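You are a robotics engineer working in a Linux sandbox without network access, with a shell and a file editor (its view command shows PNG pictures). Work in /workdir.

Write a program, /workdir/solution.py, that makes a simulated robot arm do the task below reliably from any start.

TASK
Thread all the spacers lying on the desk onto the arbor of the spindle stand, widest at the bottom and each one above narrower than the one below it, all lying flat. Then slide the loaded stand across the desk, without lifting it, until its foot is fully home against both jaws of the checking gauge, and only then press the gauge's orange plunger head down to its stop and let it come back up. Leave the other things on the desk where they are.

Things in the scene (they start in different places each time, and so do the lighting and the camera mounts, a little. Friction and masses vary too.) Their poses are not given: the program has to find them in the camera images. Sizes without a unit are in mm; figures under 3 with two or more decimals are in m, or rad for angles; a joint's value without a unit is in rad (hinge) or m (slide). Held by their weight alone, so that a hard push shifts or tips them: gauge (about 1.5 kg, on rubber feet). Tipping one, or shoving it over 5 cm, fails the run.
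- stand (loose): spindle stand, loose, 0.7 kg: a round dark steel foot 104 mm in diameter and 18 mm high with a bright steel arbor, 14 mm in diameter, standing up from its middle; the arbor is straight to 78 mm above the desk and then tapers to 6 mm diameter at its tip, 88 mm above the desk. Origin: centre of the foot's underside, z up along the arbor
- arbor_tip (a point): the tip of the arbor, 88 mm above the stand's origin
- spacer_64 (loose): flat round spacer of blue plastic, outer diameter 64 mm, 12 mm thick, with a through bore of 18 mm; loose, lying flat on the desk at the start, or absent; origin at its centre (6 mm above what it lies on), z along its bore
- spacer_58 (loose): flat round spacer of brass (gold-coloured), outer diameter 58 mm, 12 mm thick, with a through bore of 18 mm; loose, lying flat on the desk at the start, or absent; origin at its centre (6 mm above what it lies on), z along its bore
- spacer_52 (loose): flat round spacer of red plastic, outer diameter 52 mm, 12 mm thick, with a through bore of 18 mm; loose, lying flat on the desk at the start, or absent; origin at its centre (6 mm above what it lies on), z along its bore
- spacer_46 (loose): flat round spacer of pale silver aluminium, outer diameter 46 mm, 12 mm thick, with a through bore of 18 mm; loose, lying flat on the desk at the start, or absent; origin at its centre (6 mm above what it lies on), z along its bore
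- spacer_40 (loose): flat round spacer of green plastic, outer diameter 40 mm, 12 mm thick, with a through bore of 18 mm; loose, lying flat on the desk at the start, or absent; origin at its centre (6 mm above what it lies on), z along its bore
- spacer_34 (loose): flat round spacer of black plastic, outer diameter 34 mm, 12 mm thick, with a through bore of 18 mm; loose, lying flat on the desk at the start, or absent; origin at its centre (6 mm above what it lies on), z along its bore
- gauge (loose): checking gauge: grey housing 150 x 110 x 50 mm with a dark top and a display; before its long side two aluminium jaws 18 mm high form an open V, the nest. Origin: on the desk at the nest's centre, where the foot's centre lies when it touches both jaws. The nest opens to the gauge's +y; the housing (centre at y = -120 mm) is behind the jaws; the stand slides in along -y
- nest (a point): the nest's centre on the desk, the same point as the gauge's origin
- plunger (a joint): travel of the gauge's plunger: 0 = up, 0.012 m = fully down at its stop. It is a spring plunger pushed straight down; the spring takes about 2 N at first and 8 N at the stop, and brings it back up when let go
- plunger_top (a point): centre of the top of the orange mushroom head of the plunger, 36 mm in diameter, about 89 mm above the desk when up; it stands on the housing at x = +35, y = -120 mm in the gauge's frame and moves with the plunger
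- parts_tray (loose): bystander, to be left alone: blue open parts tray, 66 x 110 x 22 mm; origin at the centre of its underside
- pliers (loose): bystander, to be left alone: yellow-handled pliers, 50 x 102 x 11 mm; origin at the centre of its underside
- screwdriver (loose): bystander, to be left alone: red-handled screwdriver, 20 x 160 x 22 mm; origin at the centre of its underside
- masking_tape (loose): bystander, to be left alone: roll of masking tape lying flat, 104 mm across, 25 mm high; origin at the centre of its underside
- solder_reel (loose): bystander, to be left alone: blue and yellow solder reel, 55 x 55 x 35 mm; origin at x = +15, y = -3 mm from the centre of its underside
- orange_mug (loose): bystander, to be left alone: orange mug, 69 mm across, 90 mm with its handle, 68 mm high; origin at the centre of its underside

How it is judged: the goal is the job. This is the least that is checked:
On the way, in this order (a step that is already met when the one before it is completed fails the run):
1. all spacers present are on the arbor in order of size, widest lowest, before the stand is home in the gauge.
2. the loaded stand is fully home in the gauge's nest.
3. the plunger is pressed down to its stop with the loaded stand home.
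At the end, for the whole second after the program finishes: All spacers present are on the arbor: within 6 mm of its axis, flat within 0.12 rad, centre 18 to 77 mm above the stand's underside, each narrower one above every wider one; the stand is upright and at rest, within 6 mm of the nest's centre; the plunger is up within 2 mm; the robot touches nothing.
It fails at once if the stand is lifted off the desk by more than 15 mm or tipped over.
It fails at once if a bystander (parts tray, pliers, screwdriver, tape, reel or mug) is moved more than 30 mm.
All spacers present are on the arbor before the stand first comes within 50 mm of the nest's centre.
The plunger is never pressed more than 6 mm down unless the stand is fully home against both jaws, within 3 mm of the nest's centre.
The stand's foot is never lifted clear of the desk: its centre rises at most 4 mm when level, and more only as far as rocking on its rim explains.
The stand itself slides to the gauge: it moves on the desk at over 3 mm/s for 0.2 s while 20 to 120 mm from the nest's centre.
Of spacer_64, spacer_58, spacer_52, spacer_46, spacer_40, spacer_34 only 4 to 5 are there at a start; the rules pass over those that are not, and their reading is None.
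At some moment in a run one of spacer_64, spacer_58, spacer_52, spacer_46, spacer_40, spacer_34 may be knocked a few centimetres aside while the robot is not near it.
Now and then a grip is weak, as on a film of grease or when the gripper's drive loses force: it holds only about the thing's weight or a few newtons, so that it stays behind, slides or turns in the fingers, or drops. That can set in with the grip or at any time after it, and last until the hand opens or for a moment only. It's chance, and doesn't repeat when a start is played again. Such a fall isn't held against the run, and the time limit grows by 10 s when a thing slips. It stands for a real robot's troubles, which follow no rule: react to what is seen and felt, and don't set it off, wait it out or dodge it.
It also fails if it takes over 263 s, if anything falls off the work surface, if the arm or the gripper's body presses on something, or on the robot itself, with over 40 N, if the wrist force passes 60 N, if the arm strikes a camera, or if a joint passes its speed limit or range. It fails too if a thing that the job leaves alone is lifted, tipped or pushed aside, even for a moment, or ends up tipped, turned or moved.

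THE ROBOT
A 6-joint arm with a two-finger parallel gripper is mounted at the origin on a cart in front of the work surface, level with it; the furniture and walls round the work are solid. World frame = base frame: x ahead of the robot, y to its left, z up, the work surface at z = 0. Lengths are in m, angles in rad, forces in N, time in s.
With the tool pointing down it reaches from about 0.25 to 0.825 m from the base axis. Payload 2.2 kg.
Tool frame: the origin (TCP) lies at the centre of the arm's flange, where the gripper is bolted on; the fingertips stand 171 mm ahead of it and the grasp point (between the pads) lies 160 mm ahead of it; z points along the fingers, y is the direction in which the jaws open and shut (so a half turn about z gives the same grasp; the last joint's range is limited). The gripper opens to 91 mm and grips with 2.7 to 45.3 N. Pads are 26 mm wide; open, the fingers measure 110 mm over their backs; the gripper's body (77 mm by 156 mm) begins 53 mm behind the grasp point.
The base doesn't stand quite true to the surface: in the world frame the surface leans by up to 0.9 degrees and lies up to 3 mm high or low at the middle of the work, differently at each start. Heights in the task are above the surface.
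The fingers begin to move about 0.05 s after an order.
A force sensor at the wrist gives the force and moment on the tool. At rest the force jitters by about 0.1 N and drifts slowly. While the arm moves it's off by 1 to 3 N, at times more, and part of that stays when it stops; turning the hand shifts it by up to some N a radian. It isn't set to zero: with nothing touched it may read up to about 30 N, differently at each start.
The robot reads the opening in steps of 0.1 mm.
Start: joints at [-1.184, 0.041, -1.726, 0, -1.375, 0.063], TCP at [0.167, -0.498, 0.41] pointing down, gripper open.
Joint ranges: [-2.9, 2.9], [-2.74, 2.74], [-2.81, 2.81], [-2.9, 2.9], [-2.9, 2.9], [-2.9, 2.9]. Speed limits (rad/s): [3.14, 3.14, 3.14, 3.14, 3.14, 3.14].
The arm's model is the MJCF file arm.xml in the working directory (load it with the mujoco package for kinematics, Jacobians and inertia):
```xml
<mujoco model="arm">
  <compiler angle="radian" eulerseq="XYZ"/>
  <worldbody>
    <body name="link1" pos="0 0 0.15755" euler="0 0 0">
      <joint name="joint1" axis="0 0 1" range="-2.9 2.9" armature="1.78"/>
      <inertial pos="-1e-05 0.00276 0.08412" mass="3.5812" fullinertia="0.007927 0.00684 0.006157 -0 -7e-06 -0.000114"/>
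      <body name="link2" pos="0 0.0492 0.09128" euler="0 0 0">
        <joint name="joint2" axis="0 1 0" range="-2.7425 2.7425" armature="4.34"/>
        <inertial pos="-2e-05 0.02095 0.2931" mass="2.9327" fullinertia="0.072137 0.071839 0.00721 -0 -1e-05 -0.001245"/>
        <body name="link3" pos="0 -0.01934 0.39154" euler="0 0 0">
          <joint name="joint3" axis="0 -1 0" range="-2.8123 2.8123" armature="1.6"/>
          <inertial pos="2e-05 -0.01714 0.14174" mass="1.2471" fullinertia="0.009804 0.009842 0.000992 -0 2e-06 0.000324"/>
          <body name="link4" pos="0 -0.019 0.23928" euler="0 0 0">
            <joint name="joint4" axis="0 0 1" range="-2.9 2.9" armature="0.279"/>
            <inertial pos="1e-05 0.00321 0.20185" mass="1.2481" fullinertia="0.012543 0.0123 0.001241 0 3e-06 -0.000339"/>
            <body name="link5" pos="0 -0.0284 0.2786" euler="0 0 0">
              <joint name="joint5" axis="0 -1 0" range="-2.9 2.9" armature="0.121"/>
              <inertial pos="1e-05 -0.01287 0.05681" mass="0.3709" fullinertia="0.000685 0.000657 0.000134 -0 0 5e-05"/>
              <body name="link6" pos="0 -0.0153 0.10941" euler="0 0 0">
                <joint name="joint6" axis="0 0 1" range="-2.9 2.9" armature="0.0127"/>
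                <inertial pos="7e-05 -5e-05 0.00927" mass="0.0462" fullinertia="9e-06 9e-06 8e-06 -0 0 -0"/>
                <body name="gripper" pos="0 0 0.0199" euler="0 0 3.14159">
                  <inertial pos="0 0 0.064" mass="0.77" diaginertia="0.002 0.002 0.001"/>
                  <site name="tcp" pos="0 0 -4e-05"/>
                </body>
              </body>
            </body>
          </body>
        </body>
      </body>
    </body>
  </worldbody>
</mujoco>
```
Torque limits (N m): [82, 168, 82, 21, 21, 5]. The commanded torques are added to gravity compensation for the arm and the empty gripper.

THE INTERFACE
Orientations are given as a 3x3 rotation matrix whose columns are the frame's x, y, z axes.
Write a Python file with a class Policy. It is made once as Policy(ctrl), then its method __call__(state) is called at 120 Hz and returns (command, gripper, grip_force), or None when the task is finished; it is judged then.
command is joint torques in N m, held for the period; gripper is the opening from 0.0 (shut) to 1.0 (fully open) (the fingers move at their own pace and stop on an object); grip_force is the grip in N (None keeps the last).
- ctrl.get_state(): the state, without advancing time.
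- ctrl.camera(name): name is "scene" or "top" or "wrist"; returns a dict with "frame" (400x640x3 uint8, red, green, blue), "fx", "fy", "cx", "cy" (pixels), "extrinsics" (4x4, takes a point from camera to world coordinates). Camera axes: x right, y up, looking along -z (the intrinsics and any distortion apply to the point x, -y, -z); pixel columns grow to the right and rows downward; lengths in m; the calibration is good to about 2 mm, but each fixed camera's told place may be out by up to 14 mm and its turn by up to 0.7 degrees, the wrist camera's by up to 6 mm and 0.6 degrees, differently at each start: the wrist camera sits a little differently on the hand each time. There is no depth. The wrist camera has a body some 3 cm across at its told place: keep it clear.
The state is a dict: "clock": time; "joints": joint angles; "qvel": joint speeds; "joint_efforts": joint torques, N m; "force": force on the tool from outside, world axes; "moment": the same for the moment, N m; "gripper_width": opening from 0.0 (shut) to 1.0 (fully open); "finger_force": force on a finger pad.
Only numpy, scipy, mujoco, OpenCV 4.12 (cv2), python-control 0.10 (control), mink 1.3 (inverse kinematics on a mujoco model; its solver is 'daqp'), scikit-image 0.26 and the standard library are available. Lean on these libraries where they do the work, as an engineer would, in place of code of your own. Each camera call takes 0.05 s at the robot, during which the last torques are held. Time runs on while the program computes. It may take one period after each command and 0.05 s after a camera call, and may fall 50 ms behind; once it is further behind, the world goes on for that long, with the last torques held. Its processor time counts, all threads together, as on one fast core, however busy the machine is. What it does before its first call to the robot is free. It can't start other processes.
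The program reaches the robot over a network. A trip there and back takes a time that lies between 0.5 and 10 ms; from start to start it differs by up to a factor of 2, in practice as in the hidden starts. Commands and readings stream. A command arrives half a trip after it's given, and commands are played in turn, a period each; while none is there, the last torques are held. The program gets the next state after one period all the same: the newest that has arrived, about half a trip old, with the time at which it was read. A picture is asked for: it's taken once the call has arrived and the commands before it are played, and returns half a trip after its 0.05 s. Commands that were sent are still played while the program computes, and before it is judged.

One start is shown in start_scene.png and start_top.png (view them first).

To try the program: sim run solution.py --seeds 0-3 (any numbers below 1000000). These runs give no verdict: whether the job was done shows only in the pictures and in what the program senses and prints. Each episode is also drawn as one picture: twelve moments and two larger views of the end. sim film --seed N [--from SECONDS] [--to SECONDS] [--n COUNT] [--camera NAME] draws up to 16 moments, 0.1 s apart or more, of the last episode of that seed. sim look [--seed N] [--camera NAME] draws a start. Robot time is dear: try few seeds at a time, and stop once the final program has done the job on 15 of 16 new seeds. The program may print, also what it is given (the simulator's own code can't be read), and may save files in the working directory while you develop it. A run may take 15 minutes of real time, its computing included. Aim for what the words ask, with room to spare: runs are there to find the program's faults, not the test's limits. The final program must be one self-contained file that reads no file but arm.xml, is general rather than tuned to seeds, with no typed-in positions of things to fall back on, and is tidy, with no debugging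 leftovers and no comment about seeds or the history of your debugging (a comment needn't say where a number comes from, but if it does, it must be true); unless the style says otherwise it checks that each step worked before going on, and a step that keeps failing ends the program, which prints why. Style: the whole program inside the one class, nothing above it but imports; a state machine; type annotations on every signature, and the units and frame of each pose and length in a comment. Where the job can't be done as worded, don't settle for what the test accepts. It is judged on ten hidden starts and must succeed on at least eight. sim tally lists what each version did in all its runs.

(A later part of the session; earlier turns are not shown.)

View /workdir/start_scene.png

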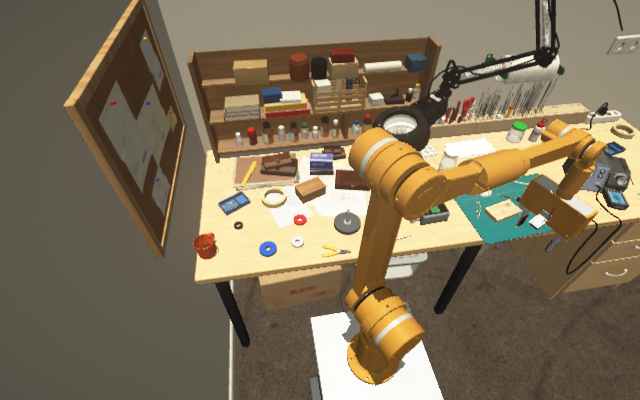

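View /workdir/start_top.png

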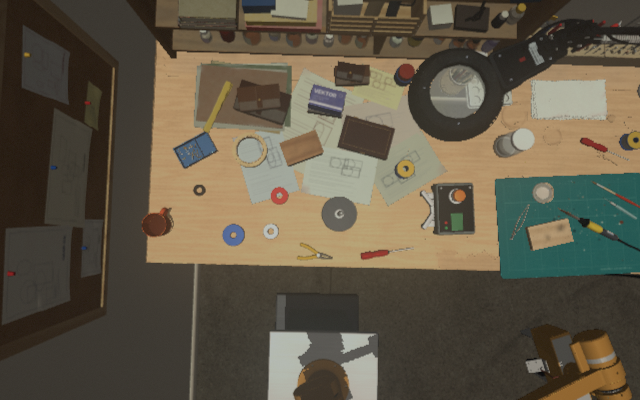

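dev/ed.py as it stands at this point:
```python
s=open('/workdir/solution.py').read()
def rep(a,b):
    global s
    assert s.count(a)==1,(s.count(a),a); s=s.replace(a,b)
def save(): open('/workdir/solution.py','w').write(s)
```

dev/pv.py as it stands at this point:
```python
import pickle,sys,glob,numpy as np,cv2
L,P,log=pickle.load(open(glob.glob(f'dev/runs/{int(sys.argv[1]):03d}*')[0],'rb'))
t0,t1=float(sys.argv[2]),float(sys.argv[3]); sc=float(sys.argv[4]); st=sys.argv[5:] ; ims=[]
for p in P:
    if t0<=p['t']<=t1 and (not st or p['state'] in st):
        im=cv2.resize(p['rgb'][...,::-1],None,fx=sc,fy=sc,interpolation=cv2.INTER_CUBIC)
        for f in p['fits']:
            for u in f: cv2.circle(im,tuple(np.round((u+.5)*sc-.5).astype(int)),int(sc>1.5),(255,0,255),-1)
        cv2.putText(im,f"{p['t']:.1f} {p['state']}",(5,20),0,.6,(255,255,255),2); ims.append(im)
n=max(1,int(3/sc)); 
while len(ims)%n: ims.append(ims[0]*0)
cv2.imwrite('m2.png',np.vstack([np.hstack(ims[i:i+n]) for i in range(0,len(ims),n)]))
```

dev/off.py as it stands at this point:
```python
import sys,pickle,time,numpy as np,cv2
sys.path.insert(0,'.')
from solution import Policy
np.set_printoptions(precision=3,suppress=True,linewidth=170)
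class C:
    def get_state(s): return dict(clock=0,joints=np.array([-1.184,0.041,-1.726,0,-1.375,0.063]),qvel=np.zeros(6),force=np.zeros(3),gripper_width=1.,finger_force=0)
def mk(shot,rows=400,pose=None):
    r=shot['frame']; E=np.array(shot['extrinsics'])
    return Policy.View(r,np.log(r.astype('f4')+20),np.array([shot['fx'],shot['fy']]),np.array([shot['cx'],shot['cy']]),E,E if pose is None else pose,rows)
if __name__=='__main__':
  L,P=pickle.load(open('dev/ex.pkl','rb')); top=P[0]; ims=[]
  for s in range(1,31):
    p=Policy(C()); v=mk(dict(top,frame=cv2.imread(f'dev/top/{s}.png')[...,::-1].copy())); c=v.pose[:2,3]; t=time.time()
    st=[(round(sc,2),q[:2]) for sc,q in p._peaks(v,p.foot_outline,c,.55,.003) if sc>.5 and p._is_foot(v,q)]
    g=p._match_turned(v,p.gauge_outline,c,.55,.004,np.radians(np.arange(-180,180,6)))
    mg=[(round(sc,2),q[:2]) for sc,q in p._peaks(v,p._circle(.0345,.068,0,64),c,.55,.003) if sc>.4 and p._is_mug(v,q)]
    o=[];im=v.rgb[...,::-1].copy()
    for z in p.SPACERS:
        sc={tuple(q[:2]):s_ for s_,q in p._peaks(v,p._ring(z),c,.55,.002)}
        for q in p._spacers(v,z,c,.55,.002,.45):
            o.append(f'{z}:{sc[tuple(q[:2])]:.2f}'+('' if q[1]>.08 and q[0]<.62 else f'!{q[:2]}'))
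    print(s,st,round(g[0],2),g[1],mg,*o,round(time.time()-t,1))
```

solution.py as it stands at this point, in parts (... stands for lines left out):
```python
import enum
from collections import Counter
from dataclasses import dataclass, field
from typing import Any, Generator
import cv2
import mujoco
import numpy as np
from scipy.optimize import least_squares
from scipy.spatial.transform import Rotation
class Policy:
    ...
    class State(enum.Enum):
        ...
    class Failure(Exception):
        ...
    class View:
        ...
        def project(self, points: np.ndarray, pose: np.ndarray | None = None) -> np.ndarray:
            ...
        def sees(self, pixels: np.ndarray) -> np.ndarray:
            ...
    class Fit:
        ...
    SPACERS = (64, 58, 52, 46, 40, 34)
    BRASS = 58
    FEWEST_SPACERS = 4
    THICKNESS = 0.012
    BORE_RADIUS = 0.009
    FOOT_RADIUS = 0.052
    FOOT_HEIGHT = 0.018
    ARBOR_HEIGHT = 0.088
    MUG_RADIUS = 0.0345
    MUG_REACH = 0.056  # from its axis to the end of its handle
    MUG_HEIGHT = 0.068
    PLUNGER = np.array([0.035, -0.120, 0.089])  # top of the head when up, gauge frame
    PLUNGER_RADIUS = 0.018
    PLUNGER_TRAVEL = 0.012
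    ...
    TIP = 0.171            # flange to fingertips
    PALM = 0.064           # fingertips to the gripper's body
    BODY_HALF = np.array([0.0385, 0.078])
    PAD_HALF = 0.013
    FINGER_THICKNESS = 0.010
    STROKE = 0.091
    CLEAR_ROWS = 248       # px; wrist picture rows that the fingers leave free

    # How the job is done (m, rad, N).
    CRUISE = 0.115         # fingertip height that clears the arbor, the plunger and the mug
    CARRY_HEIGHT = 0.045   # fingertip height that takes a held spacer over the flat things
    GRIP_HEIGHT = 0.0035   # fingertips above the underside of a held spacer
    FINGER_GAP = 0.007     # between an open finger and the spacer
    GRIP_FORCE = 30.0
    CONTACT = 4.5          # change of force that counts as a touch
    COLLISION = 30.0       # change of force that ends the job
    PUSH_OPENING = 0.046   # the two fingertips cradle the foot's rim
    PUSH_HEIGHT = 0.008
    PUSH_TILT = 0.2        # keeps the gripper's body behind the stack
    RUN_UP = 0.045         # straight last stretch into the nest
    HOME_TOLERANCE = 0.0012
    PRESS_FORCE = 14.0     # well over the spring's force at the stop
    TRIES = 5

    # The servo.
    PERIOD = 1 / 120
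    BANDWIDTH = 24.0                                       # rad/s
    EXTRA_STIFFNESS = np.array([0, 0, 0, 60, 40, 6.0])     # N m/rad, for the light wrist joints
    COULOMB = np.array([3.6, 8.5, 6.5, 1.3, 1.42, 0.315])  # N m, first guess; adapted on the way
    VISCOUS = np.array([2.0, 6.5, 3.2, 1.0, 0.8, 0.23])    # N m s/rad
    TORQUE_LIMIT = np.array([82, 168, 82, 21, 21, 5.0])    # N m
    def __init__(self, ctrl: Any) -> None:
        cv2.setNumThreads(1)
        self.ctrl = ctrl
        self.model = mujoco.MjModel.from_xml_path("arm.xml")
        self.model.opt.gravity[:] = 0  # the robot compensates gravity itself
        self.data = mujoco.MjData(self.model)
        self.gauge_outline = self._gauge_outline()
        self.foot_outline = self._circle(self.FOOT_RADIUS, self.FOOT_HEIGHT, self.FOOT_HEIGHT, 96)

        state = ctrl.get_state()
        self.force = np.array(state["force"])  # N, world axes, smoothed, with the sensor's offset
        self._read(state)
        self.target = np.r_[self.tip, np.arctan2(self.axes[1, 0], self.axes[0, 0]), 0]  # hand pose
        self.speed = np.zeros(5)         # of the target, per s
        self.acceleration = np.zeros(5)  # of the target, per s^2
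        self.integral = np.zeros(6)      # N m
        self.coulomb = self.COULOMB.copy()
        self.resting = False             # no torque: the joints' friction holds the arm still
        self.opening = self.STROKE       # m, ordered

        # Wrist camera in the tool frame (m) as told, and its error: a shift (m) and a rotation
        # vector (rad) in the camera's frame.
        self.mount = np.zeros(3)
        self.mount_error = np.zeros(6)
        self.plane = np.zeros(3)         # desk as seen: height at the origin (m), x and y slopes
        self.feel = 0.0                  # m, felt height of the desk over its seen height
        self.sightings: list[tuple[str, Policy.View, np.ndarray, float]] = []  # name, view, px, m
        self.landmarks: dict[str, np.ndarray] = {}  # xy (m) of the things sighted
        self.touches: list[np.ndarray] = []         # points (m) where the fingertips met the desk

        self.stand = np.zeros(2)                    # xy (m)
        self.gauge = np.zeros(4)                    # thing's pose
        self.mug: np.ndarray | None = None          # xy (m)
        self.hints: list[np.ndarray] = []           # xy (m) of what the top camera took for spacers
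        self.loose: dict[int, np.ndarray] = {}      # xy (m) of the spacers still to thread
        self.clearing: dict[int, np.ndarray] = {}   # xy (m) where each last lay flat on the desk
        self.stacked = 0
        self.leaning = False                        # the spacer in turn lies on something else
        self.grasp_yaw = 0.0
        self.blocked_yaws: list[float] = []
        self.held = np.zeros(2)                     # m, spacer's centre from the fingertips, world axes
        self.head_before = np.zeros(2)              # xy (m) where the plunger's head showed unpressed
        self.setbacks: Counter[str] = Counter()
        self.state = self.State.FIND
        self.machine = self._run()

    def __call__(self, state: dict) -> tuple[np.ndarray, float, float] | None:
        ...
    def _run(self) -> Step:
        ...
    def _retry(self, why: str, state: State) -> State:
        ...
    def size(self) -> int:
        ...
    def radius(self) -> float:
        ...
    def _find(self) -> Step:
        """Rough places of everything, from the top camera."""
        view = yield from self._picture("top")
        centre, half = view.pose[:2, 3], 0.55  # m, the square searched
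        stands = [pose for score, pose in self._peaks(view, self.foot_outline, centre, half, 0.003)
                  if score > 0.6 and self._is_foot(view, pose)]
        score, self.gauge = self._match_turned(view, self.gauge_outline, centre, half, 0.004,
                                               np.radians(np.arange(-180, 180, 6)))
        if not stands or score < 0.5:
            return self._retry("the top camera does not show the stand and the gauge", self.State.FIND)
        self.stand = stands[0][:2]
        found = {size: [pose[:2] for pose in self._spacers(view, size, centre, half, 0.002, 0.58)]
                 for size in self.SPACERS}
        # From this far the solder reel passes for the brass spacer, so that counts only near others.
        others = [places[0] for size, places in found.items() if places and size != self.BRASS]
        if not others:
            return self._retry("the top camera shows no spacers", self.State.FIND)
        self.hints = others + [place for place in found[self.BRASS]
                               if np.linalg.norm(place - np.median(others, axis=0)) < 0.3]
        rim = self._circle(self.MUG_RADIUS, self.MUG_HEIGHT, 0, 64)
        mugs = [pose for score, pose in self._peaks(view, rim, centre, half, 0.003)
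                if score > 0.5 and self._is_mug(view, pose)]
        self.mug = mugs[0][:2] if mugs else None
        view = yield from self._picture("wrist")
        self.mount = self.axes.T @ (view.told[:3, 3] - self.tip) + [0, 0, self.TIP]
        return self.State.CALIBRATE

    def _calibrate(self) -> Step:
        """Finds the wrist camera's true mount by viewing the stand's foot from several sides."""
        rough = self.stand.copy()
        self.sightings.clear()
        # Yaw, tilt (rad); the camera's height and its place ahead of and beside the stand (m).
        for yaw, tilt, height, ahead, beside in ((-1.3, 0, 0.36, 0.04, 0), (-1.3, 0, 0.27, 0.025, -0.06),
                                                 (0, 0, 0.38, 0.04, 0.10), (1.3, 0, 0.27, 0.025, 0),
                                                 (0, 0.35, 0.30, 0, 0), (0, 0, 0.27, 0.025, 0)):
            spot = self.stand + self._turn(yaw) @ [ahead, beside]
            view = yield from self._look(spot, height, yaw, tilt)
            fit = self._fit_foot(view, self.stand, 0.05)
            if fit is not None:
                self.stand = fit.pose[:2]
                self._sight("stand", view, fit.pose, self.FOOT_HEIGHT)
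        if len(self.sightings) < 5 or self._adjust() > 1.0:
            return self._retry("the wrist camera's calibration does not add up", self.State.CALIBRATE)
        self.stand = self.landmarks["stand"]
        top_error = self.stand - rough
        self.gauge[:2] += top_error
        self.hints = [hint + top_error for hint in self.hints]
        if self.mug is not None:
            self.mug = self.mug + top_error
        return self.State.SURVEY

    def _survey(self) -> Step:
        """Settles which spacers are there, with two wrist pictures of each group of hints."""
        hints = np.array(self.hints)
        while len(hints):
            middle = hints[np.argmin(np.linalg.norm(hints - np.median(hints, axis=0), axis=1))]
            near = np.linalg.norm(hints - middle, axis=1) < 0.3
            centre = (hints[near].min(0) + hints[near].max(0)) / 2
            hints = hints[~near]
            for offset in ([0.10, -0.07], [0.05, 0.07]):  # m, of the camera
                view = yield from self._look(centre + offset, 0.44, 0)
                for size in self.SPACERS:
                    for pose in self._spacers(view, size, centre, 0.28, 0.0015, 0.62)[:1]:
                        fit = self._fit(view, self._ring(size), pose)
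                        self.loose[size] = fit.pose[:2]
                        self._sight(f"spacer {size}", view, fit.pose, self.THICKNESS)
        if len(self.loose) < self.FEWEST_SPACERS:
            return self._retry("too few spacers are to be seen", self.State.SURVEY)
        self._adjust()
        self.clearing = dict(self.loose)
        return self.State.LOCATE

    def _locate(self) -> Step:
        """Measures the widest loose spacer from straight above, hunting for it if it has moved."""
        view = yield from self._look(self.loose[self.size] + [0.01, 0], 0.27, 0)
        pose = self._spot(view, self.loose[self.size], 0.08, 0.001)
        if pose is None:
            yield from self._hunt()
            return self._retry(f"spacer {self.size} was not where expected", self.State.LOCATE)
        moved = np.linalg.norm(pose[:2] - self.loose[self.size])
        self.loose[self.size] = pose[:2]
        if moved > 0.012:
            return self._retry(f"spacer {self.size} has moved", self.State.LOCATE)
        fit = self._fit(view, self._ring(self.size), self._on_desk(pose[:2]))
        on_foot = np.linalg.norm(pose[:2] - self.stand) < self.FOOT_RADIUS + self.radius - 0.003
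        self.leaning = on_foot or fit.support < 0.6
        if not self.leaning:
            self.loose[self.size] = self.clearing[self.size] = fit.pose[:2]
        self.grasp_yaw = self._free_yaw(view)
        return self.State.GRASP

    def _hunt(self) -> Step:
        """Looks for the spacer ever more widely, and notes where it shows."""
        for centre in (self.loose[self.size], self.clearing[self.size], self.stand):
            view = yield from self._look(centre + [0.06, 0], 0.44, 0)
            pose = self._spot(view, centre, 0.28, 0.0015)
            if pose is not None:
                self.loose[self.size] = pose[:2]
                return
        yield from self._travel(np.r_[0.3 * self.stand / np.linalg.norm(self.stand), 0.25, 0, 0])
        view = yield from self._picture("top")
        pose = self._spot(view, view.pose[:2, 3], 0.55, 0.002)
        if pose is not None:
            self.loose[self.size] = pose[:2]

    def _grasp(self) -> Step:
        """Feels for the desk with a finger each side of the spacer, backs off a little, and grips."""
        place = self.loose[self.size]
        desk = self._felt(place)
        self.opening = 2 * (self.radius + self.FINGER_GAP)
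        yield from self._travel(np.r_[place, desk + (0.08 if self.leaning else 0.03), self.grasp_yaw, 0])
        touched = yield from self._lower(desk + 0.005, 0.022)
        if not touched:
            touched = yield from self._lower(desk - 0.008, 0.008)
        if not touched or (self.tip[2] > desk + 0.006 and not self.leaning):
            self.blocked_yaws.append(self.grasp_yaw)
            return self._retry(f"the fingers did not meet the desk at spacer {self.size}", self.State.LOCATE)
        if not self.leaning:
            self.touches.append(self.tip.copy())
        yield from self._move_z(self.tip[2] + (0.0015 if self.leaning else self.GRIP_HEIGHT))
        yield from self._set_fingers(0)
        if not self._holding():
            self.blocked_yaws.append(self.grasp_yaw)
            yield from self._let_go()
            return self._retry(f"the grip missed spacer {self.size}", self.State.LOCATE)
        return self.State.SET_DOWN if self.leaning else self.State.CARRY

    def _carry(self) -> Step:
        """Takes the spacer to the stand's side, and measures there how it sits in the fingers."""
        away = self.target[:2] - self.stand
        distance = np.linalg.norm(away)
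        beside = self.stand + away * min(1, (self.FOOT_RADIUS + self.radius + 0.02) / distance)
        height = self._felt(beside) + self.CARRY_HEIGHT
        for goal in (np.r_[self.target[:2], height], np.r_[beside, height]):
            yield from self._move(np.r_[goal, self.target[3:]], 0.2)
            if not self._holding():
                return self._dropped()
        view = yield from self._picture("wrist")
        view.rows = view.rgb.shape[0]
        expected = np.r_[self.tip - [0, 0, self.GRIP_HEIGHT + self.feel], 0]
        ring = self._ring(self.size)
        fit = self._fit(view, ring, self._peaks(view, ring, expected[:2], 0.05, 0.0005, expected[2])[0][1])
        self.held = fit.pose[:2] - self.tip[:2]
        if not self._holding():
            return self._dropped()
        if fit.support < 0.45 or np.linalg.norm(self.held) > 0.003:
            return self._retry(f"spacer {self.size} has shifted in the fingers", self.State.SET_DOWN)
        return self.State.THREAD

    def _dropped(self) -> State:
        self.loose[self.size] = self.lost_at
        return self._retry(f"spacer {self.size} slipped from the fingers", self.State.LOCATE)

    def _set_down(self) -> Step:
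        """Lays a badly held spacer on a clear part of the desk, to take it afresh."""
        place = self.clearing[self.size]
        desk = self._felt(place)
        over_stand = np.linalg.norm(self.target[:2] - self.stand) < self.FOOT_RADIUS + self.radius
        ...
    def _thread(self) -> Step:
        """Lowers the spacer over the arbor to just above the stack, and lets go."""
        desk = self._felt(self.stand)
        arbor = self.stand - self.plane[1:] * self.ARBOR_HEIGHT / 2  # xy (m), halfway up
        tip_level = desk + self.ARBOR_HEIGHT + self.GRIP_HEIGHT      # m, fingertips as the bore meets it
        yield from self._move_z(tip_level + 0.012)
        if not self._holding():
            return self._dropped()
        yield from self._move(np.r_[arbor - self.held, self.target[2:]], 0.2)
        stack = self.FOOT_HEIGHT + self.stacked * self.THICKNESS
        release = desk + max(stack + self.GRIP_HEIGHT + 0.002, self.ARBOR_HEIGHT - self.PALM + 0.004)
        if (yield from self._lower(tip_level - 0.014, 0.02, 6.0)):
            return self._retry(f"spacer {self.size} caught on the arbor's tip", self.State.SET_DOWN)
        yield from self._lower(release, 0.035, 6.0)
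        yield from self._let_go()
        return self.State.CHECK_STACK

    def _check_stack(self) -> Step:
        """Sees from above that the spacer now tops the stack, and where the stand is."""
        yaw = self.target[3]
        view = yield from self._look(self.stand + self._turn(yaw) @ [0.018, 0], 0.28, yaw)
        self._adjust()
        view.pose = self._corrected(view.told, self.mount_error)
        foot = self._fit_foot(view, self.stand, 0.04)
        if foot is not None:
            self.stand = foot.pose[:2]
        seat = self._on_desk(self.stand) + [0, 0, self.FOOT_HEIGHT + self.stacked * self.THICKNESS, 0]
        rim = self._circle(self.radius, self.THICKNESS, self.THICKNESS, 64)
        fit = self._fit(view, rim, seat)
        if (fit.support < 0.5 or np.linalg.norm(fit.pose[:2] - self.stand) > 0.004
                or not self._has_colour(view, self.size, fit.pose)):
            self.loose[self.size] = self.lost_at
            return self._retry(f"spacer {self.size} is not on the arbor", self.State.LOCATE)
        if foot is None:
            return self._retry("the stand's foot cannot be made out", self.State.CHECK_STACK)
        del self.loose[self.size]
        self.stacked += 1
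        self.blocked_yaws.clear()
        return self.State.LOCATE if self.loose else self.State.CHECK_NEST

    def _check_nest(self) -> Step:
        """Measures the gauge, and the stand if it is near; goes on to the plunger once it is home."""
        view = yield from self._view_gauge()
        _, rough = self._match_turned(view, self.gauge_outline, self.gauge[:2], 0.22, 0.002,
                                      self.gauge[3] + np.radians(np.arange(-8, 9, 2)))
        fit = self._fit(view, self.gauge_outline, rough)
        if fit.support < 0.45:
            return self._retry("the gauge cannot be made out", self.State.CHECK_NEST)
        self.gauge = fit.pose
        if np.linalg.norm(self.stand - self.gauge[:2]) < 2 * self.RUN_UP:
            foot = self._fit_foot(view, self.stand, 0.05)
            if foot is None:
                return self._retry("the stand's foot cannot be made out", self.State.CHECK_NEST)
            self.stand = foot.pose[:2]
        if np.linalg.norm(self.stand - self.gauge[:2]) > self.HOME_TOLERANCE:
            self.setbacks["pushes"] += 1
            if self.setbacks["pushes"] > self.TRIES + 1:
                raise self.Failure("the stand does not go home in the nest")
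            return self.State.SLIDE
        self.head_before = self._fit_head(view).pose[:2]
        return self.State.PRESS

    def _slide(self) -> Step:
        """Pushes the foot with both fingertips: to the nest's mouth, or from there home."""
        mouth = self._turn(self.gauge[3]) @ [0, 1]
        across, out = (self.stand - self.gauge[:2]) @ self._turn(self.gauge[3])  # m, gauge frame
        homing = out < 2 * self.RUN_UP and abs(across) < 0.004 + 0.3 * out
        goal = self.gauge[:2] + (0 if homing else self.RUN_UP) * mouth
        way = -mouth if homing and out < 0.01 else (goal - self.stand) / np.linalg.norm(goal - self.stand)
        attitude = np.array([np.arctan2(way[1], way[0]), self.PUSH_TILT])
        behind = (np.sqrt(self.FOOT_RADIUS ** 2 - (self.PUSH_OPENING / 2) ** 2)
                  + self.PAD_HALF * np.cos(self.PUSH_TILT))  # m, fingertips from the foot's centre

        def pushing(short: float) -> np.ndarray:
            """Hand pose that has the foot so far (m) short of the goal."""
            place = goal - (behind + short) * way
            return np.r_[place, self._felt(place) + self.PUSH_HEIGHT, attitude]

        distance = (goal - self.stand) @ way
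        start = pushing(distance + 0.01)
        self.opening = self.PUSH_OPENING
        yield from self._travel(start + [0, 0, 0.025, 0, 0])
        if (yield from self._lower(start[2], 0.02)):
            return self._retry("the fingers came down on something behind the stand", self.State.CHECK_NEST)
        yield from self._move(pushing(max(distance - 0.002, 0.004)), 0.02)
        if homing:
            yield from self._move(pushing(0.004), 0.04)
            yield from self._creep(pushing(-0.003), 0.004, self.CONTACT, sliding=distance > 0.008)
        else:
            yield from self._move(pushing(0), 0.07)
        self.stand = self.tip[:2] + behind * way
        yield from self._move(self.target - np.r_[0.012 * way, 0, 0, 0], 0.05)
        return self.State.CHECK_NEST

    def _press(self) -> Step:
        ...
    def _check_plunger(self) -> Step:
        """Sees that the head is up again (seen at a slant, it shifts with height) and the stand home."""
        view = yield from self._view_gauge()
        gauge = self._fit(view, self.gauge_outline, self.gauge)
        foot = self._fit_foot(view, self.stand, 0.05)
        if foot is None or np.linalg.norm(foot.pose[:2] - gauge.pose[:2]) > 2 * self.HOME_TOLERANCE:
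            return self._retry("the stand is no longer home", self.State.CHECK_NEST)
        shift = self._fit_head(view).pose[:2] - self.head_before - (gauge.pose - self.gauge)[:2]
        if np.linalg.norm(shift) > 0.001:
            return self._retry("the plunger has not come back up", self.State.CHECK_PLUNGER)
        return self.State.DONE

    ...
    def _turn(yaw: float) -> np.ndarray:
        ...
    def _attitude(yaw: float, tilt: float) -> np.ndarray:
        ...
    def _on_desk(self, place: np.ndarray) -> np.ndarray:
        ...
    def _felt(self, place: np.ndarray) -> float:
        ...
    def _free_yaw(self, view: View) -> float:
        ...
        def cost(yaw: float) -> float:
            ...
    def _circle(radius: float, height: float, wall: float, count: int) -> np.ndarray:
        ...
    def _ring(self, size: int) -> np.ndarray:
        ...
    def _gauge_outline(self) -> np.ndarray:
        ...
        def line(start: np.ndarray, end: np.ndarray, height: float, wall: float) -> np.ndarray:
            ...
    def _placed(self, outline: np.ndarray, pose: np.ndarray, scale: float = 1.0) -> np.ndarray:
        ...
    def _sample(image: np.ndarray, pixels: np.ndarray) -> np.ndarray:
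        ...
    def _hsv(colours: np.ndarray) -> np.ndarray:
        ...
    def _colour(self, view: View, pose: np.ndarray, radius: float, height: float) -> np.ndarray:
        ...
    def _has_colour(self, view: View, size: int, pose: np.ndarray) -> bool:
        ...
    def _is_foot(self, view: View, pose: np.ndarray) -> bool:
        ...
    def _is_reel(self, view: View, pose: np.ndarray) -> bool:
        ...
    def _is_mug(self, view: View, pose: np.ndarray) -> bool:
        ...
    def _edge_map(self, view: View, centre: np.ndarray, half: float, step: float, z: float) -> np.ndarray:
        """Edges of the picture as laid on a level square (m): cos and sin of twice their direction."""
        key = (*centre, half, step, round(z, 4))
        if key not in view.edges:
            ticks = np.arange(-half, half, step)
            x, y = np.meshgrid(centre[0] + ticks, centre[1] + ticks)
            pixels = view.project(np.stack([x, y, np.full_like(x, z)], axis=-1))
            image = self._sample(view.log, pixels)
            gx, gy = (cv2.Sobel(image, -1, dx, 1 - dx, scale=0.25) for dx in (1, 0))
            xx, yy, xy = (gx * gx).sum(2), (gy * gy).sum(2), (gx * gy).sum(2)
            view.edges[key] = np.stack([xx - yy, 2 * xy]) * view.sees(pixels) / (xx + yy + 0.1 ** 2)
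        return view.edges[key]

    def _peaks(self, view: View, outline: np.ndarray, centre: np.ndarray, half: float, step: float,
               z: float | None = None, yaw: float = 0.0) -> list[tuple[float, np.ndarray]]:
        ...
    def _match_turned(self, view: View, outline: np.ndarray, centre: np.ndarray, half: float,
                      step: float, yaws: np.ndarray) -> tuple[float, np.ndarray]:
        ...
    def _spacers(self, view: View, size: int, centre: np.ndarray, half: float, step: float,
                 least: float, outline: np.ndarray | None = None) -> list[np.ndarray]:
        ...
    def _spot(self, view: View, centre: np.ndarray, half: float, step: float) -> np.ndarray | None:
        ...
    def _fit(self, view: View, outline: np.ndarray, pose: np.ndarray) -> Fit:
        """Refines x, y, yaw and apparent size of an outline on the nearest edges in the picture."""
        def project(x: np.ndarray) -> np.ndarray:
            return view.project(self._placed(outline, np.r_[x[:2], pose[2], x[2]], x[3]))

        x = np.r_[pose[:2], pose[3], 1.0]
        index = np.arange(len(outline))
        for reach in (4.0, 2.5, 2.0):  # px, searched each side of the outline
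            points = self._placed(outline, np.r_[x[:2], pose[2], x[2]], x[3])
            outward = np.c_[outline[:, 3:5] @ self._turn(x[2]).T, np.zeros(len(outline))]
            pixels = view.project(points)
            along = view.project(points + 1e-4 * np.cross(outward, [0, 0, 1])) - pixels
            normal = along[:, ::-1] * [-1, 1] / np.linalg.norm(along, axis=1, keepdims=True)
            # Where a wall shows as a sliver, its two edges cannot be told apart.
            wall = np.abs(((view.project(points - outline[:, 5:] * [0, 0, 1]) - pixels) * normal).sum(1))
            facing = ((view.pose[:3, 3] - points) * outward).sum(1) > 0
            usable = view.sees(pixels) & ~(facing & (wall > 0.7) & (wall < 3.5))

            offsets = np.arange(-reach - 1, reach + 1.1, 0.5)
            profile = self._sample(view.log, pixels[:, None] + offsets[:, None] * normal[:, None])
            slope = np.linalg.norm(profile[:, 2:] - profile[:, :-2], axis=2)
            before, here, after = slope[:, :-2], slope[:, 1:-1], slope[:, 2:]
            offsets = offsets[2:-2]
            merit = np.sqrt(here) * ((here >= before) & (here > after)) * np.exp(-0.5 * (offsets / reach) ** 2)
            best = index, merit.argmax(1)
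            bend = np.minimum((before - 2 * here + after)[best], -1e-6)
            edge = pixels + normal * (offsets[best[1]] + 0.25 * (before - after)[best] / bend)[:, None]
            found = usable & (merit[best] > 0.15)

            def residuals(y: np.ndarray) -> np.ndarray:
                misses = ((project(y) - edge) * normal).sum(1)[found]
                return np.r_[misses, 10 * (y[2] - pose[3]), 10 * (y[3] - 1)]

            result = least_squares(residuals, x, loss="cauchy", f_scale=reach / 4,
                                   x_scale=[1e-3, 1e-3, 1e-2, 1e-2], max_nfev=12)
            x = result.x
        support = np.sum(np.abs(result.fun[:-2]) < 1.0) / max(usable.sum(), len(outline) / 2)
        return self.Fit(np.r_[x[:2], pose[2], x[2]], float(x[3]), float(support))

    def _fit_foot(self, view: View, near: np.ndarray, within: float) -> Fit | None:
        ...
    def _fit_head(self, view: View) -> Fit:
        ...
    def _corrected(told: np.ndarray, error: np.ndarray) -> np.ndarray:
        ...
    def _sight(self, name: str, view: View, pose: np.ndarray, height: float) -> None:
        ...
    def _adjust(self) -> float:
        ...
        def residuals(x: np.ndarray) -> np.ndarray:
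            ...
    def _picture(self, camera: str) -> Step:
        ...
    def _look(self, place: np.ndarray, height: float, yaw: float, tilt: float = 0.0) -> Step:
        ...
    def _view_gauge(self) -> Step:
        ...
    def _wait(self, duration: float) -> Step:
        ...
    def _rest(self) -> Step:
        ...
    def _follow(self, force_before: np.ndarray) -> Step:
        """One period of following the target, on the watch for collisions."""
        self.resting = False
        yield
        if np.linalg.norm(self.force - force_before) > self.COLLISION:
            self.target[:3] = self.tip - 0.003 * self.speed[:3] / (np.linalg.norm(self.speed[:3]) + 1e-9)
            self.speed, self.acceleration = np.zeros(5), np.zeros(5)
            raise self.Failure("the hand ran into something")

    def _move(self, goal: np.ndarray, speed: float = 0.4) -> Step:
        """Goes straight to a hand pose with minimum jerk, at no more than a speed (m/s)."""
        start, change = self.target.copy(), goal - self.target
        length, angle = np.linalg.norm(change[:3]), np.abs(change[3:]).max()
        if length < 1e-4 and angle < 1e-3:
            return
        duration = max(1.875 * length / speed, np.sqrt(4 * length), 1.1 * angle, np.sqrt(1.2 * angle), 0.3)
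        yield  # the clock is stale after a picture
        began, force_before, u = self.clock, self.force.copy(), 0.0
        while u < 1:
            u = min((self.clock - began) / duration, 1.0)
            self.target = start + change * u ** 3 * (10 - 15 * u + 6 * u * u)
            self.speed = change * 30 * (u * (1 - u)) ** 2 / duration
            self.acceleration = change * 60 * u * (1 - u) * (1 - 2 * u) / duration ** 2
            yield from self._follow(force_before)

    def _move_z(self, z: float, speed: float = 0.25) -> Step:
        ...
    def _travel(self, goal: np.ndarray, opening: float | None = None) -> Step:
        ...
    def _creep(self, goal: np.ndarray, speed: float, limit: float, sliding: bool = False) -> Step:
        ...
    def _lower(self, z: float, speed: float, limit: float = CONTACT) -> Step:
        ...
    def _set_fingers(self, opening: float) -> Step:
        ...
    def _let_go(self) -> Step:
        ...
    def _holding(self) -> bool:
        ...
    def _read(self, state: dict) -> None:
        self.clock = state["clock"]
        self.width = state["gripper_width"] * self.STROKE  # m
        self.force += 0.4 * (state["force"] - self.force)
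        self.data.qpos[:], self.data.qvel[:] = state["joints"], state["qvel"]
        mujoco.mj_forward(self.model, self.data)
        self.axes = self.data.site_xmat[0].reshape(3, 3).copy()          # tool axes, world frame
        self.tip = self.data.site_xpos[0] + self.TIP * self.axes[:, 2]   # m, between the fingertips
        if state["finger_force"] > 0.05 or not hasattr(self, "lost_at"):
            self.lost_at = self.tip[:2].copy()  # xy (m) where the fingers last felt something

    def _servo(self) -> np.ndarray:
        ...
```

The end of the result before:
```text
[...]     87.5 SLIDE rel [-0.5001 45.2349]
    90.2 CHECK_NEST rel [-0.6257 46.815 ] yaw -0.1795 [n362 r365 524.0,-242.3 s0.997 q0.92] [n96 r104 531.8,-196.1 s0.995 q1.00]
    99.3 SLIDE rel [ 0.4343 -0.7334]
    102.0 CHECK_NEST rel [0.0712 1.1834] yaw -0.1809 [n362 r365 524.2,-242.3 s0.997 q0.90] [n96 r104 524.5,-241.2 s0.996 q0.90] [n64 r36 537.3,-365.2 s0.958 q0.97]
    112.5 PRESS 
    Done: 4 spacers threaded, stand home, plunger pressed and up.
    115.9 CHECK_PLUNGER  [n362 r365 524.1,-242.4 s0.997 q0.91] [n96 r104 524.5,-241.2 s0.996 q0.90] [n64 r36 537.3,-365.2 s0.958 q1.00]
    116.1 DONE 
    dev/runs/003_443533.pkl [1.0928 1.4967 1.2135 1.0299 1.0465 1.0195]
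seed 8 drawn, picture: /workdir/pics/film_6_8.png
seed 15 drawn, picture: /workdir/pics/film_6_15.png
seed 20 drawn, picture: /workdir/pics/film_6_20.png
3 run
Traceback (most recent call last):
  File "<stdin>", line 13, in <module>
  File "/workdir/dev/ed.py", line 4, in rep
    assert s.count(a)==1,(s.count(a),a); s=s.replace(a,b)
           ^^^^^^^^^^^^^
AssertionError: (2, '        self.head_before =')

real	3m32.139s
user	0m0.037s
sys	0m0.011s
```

```bash
cd /workdir; python - <<'E' && echo EDITED
import sys; sys.path.insert(0,'dev')
from ed import *
rep('''        if state["finger_force"] > 0.05 or not hasattr(self, "lost_at"):
            self.lost_at = self.tip[:2].copy()  # xy (m) where the fingers last felt something
''','')
rep('''        self.resting = False
        yield
''','''        self.resting = False
        yield
        if self.loose and self._holding():
            self.last_held = self.tip[:2].copy()
''')
rep('''        self.head_before = np.zeros''','''        self.last_held = np.zeros(2)                # xy (m) where it was last in the fingers
        self.seated = False                         # the last push was felt to end on the jaws
        self.head_before = np.zeros''')
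rep('''    def _dropped(self) -> State:
        self.loose[self.size] = self.lost_at
''','''    def _dropped(self) -> State:
        """Goes back for a spacer that is no longer in the fingers."""
        self.loose[self.size] = self.last_held
''')
rep("self.loose[self.size] = self.lost_at","self.loose[self.size] = self.last_held")
rep('''        self.hints = others + [''','''        self.loose = {size: pose[:2] for size in self.SPACERS if size != self.BRASS
                      for pose in self._spacers(view, size, centre, half, 0.002, 0.8)[:1]}  # the sure ones
        self.hints = others + [''')
rep('''        if self.mug is not None:
            self.mug =''','''        self.loose = {size: place + top_error for size, place in self.loose.items()}
        if self.mug is not None:
            self.mug =''')
rep('''            yield from self._hunt()
            return self._retry(f"spacer {self.size} was not where expected", self.State.LOCATE)
''','''            if (yield from self._hunt()):
                return self._retry(f"spacer {self.size} was not where expected", self.State.LOCATE)
            return self._retry(f"spacer {self.size} is not to be seen on the desk", self.State.CHECK_STACK)
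''')
rep('''and notes where it shows."""''','''notes where it shows, and tells whether it did."""''')
rep('''                self.loose[self.size] = pose[:2]
                return
''','''                self.loose[self.size] = pose[:2]
                return True
''')
rep('''        if pose is not None:
            self.loose[self.size] = pose[:2]

''','''        if pose is not None:
            self.loose[self.size] = pose[:2]
        return pose is not None

''')
rep("self.tip[2] > desk + 0.006 and","self.tip[2] > desk + 0.008 and")
rep("touched = yield from self._lower(desk + 0.005, 0.022)","touched = yield from self._lower(desk + (0.004 if self.touches else 0.007), 0.022)")
rep('''        if not self.leaning:
            self.touches.append(self.tip.copy())
''','''        touch = self.tip.copy()
''')
rep('''        yield from self._set_fingers(0)
''','''        yield from self._set_fingers(2 * self.radius - self.SQUEEZE)
''')
rep('''        return self.State.SET_DOWN if self.leaning else self.State.CARRY
''','''        self.last_held = place
        if self.leaning:
            return self.State.SET_DOWN
        self.touches.append(touch)
        pads = self._turn(self.grasp_yaw)[:, 0]  # along the pads; across them the fingers centre it
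        self.held = pads * ((place - self.tip[:2]) @ pads)
        return self.State.CARRY
''')
rep("    GRIP_FORCE = 30.0\n","    SQUEEZE = 0.012        # the fingers shut this far past a spacer's width, so never on the arbor\n    GRIP_FORCE = 30.0\n")
rep("and measures there how it sits in the fingers","and sees there that it still sits as it was taken")
rep('''        expected = np.r_[self.tip - [0, 0, self.GRIP_HEIGHT + self.feel], 0]
        ring = self._ring(self.size)
        fit = self._fit(view, ring, self._peaks(view, ring, expected[:2], 0.05, 0.0005, expected[2])[0][1])
        self.held = fit.pose[:2] - self.tip[:2]
        if not self._holding():
            return self._dropped()
        if fit.support < 0.45 or np.linalg.norm(self.held) > 0.003:
''','''        self._adjust()
        expected, underside = self.tip[:2] + self.held, self.tip[2] - self.GRIP_HEIGHT - self.feel
        ring = self._ring(self.size)
        fit = self._fit(view, ring, self._peaks(view, ring, expected, 0.05, 0.0005, underside)[0][1])
        yield
        if not self._holding():
            return self._dropped()
        if fit.support < 0.45 or np.linalg.norm(fit.pose[:2] - expected) > 0.003:
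''')
rep('''        self._adjust()
        view.pose = self._corrected(view.told, self.mount_error)
''','')
rep('''        stack = self.FOOT_HEIGHT + self.stacked''','''        if not self._holding():
            return self.State.CHECK_STACK
        stack = self.FOOT_HEIGHT + self.stacked''')
rep('''            return self._retry(f"spacer {self.size} caught on the arbor's tip", self.State.SET_DOWN)
        yield from self._lower(release, 0.035, 6.0)
''','''            # Back off, unless it is wedged on and would lift the stand.
            if not (yield from self._creep(np.r_[self.target[:2], tip_level + 0.012, self.target[3:]], 0.01, 10.0)):
                return self._retry(f"spacer {self.size} caught on the arbor's tip", self.State.SET_DOWN)
        elif self._holding():
            yield from self._lower(release, 0.035, 6.0)
''')
rep("        if np.linalg.norm(self.stand - self.gauge[:2]) > self.HOME_TOLERANCE:","        if not self.seated or np.linalg.norm(self.stand - self.gauge[:2]) > self.HOME_TOLERANCE:")
rep("HOME_TOLERANCE = 0.0012","HOME_TOLERANCE = 0.0018")
rep("> 2 * self.HOME_TOLERANCE:","> self.HOME_TOLERANCE + 0.001:")
rep('''            yield from self._creep(pushing(-0.003), 0.004, self.CONTACT, sliding=distance > 0.008)
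''','''            self.seated = yield from self._creep(pushing(-0.005), 0.004, self.CONTACT, distance > 0.008)
''')
rep('''        yield from self._move(self.target - np.r_[0.012 * way, 0, 0, 0], 0.05)
''','''        for back, speed in ((0.003, 0.006), (0.009, 0.05)):  # eases off first, so that nothing springs back
            yield from self._move(self.target - np.r_[back * way, 0, 0, 0], speed)
''')
rep('''        distance = (goal - self.stand) @ way
''','''        distance = (goal - self.stand) @ way
        self.seated = False
''')
rep('''        duration = max(1.875 * length / speed, np.sqrt(4 * length), 1.1 * angle, np.sqrt(1.2 * angle), 0.3)
''','''        swing = np.arctan2(goal[1], goal[0]) - np.arctan2(start[1], start[0])
        angle = max(angle, abs(swing), abs(swing - change[3]))  # the first and the last joint's turn
        duration = max(1.875 * length / speed, np.sqrt(4 * length), 0.95 * angle, np.sqrt(1.2 * angle), 0.3)
''')
rep("np.r_[misses, 10 * (y[2] - pose[3]), 10 * (y[3] - 1)]","np.r_[misses, 100 * (y[:2] - pose[:2]), 10 * (y[2] - pose[3]), 10 * (y[3] - 1)]")
rep("result.fun[:-2]","result.fun[:-4]")
save()
E
python dev/pv.py 2 0 200 1 SURVEY LOCATE CARRY CHECK_STACK
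```

View /workdir/m2.png

```text
EDITED
```

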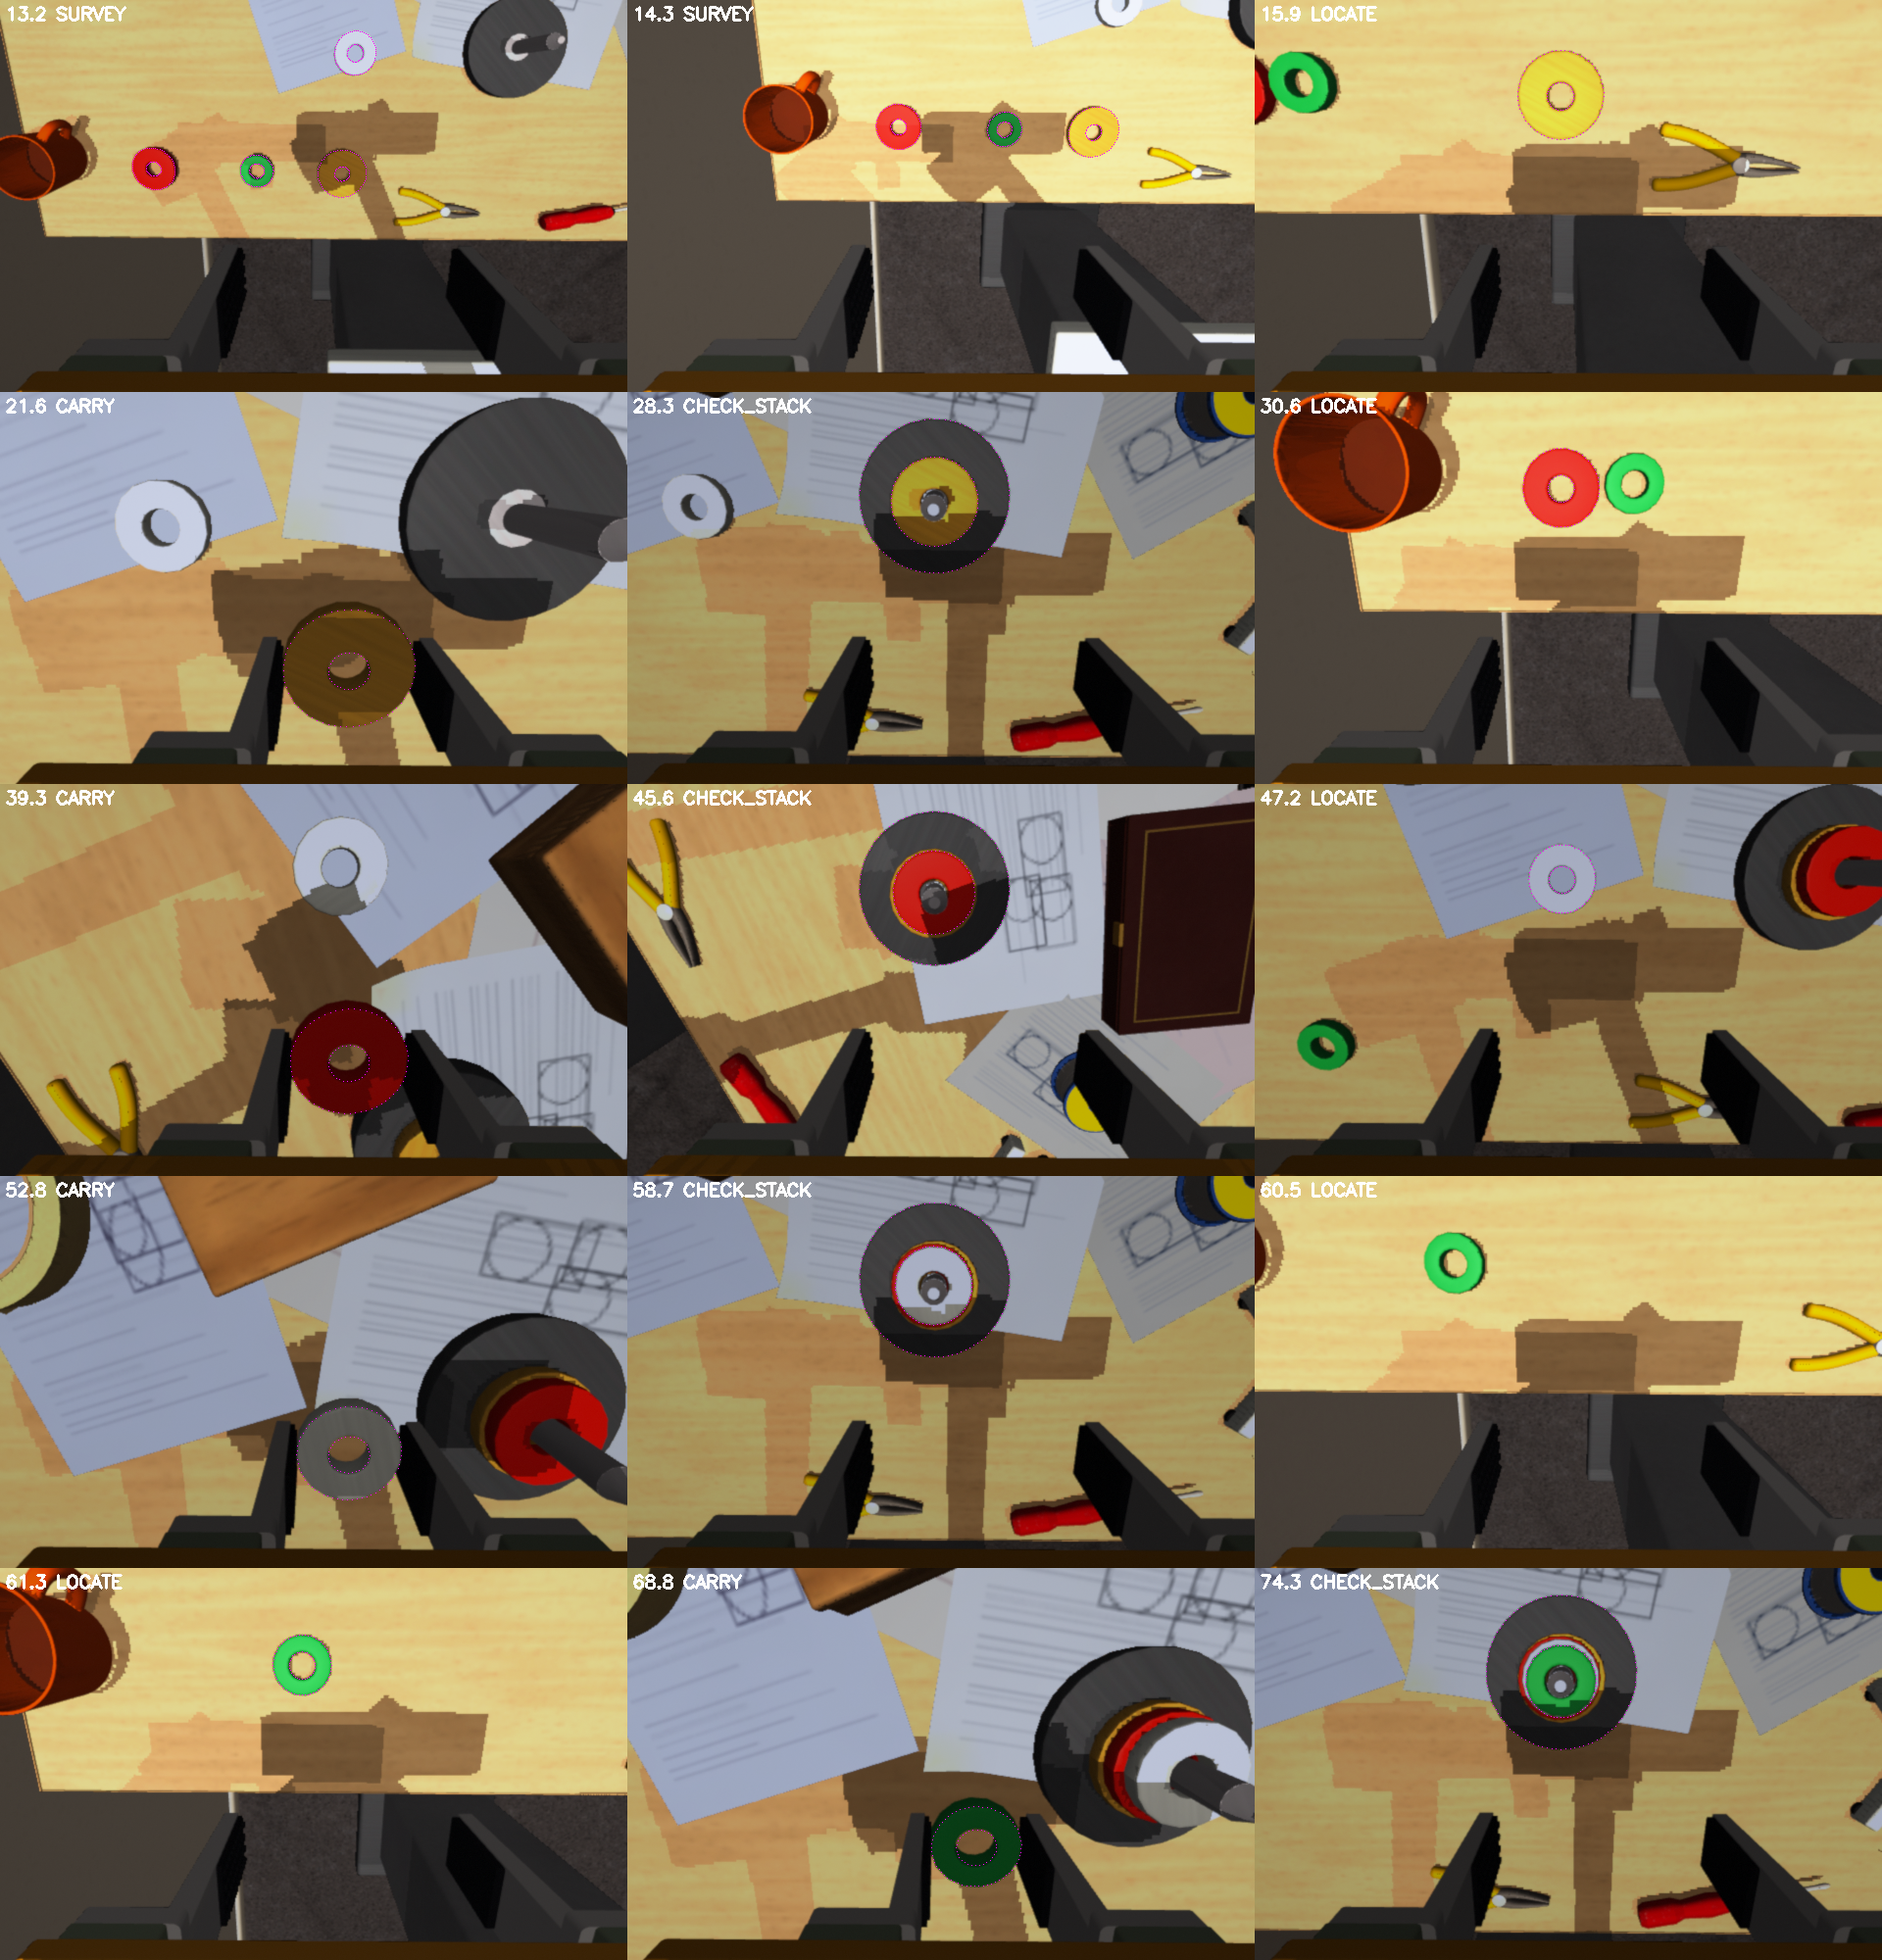

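```bash
cd /workdir; sed -i 's/(xx + yy + 0.1 \*\* 2)/(xx + yy + self.FAINT_EDGE ** 2)/; s/^    TRIES = 5/    FAINT_EDGE = 0.1       # step in log colour that counts as half an edge\n    TRIES = 5/' solution.py; cat > dev/off4.py <<'E'
import sys,glob; sys.path.insert(0,'dev')
from off import *
def V(q,rows=248): return Policy.View(q['rgb'],np.log(q['rgb'].astype('f4')+20),q['focal'],q['centre'],q['told'],q['pose'],rows)
if __name__=='__main__':
 for f in sorted(glob.glob('dev/runs/*')):
  L,P,log=pickle.load(open(f,'rb'))
  for q in [q for q in P if q['state']=='SURVEY']+[q for q in P if q['state']=='LOCATE'][2:3]:
    for tau in (.1,.04):
      p=Policy(C()); p.FAINT_EDGE=tau; p.plane=q['plane']; v=V(q); o=[]
      h,st=(.28,.0015) if q['state']=='SURVEY' else (.11,.001)
      for z in p.SPACERS:
        r=[f'{sc:.2f}' for sc,x in p._peaks(v,p._ring(z),v.pose[:2,3]-[.07*(h>.2),0],h,st) if p._has_colour(v,z,x) and np.linalg.norm(x[:2]-q['stand'])>.012]
        o.append(f'{z}:'+'/'.join(r[:2]))
      print(f[9:12],q['state'][0],tau,*o)
E
OMP_NUM_THREADS=1 python dev/off4.py
```

```text
000 S 0.1 64:0.96/0.39 58:0.86/0.40 52:0.79 46:0.34/0.31 40:0.94 34:0.97
000 S 0.04 64:0.97/0.43 58:0.91/0.44 52:0.80 46:0.38/0.36 40:0.96 34:0.97
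000 S 0.1 64:0.98 58:0.88/0.39 52:0.93/0.33 46: 40:0.94 34:0.96
000 S 0.04 64:0.98 58:0.90/0.42 52:0.94/0.37 46: 40:0.96 34:0.97
000 L 0.1 64: 58:0.23/0.22 52:0.97 46: 40:0.77 34:0.24/0.19
000 L 0.04 64: 58:0.27/0.23 52:0.98 46:0.16 40:0.80 34:0.27/0.22
001 S 0.1 64:0.32/0.30 58:0.87/0.30 52:0.93 46:0.91/0.29 40:0.92 34:0.29
001 S 0.04 64:0.37/0.32 58:0.91 52:0.94 46:0.94/0.38 40:0.95 34:
001 S 0.1 64: 58:0.88/0.23 52:0.95/0.28 46:0.92 40:0.95 34:
001 S 0.04 64: 58:0.91/0.26 52:0.96/0.32 46:0.96 40:0.96 34:
001 L 0.1 64: 58:0.21/0.15 52: 46:0.92 40: 34:
001 L 0.04 64: 58:0.20/0.19 52: 46:0.94 40: 34:
002 S 0.1 64: 58:0.88/0.27 52:0.94/0.24 46:0.64 40:0.95 34:0.34
002 S 0.04 64: 58:0.91/0.32 52:0.95/0.28 46:0.76 40:0.95 34:0.37
002 S 0.1 64: 58:0.89/0.23 52:0.95/0.46 46:0.37/0.27 40:0.97 34:0.30
002 S 0.04 64: 58:0.91/0.27 52:0.96/0.50 46:0.43/0.33 40:0.98 34:0.37/0.35
002 L 0.1 64: 58:0.20/0.17 52: 46:0.69/0.21 40: 34:
002 L 0.04 64: 58:0.23/0.23 52: 46:0.79/0.23 40: 34:
003 S 0.1 64:0.36/0.29 58:0.87/0.29 52:0.92 46:0.90/0.32 40: 34:0.92/0.36
003 S 0.04 64:0.39/0.31 58:0.91/0.30 52:0.94 46:0.93/0.38 40: 34:0.95/0.39
003 S 0.1 64: 58:0.85/0.32 52:0.96 46:0.90 40: 34:0.98
003 S 0.04 64: 58:0.90/0.32 52:0.97/0.30 46:0.94 40: 34:0.98
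003 L 0.1 64: 58:0.19/0.17 52: 46:0.31 40: 34:
003 L 0.04 64: 58:0.25/0.20 52: 46:0.34 40: 34:
```

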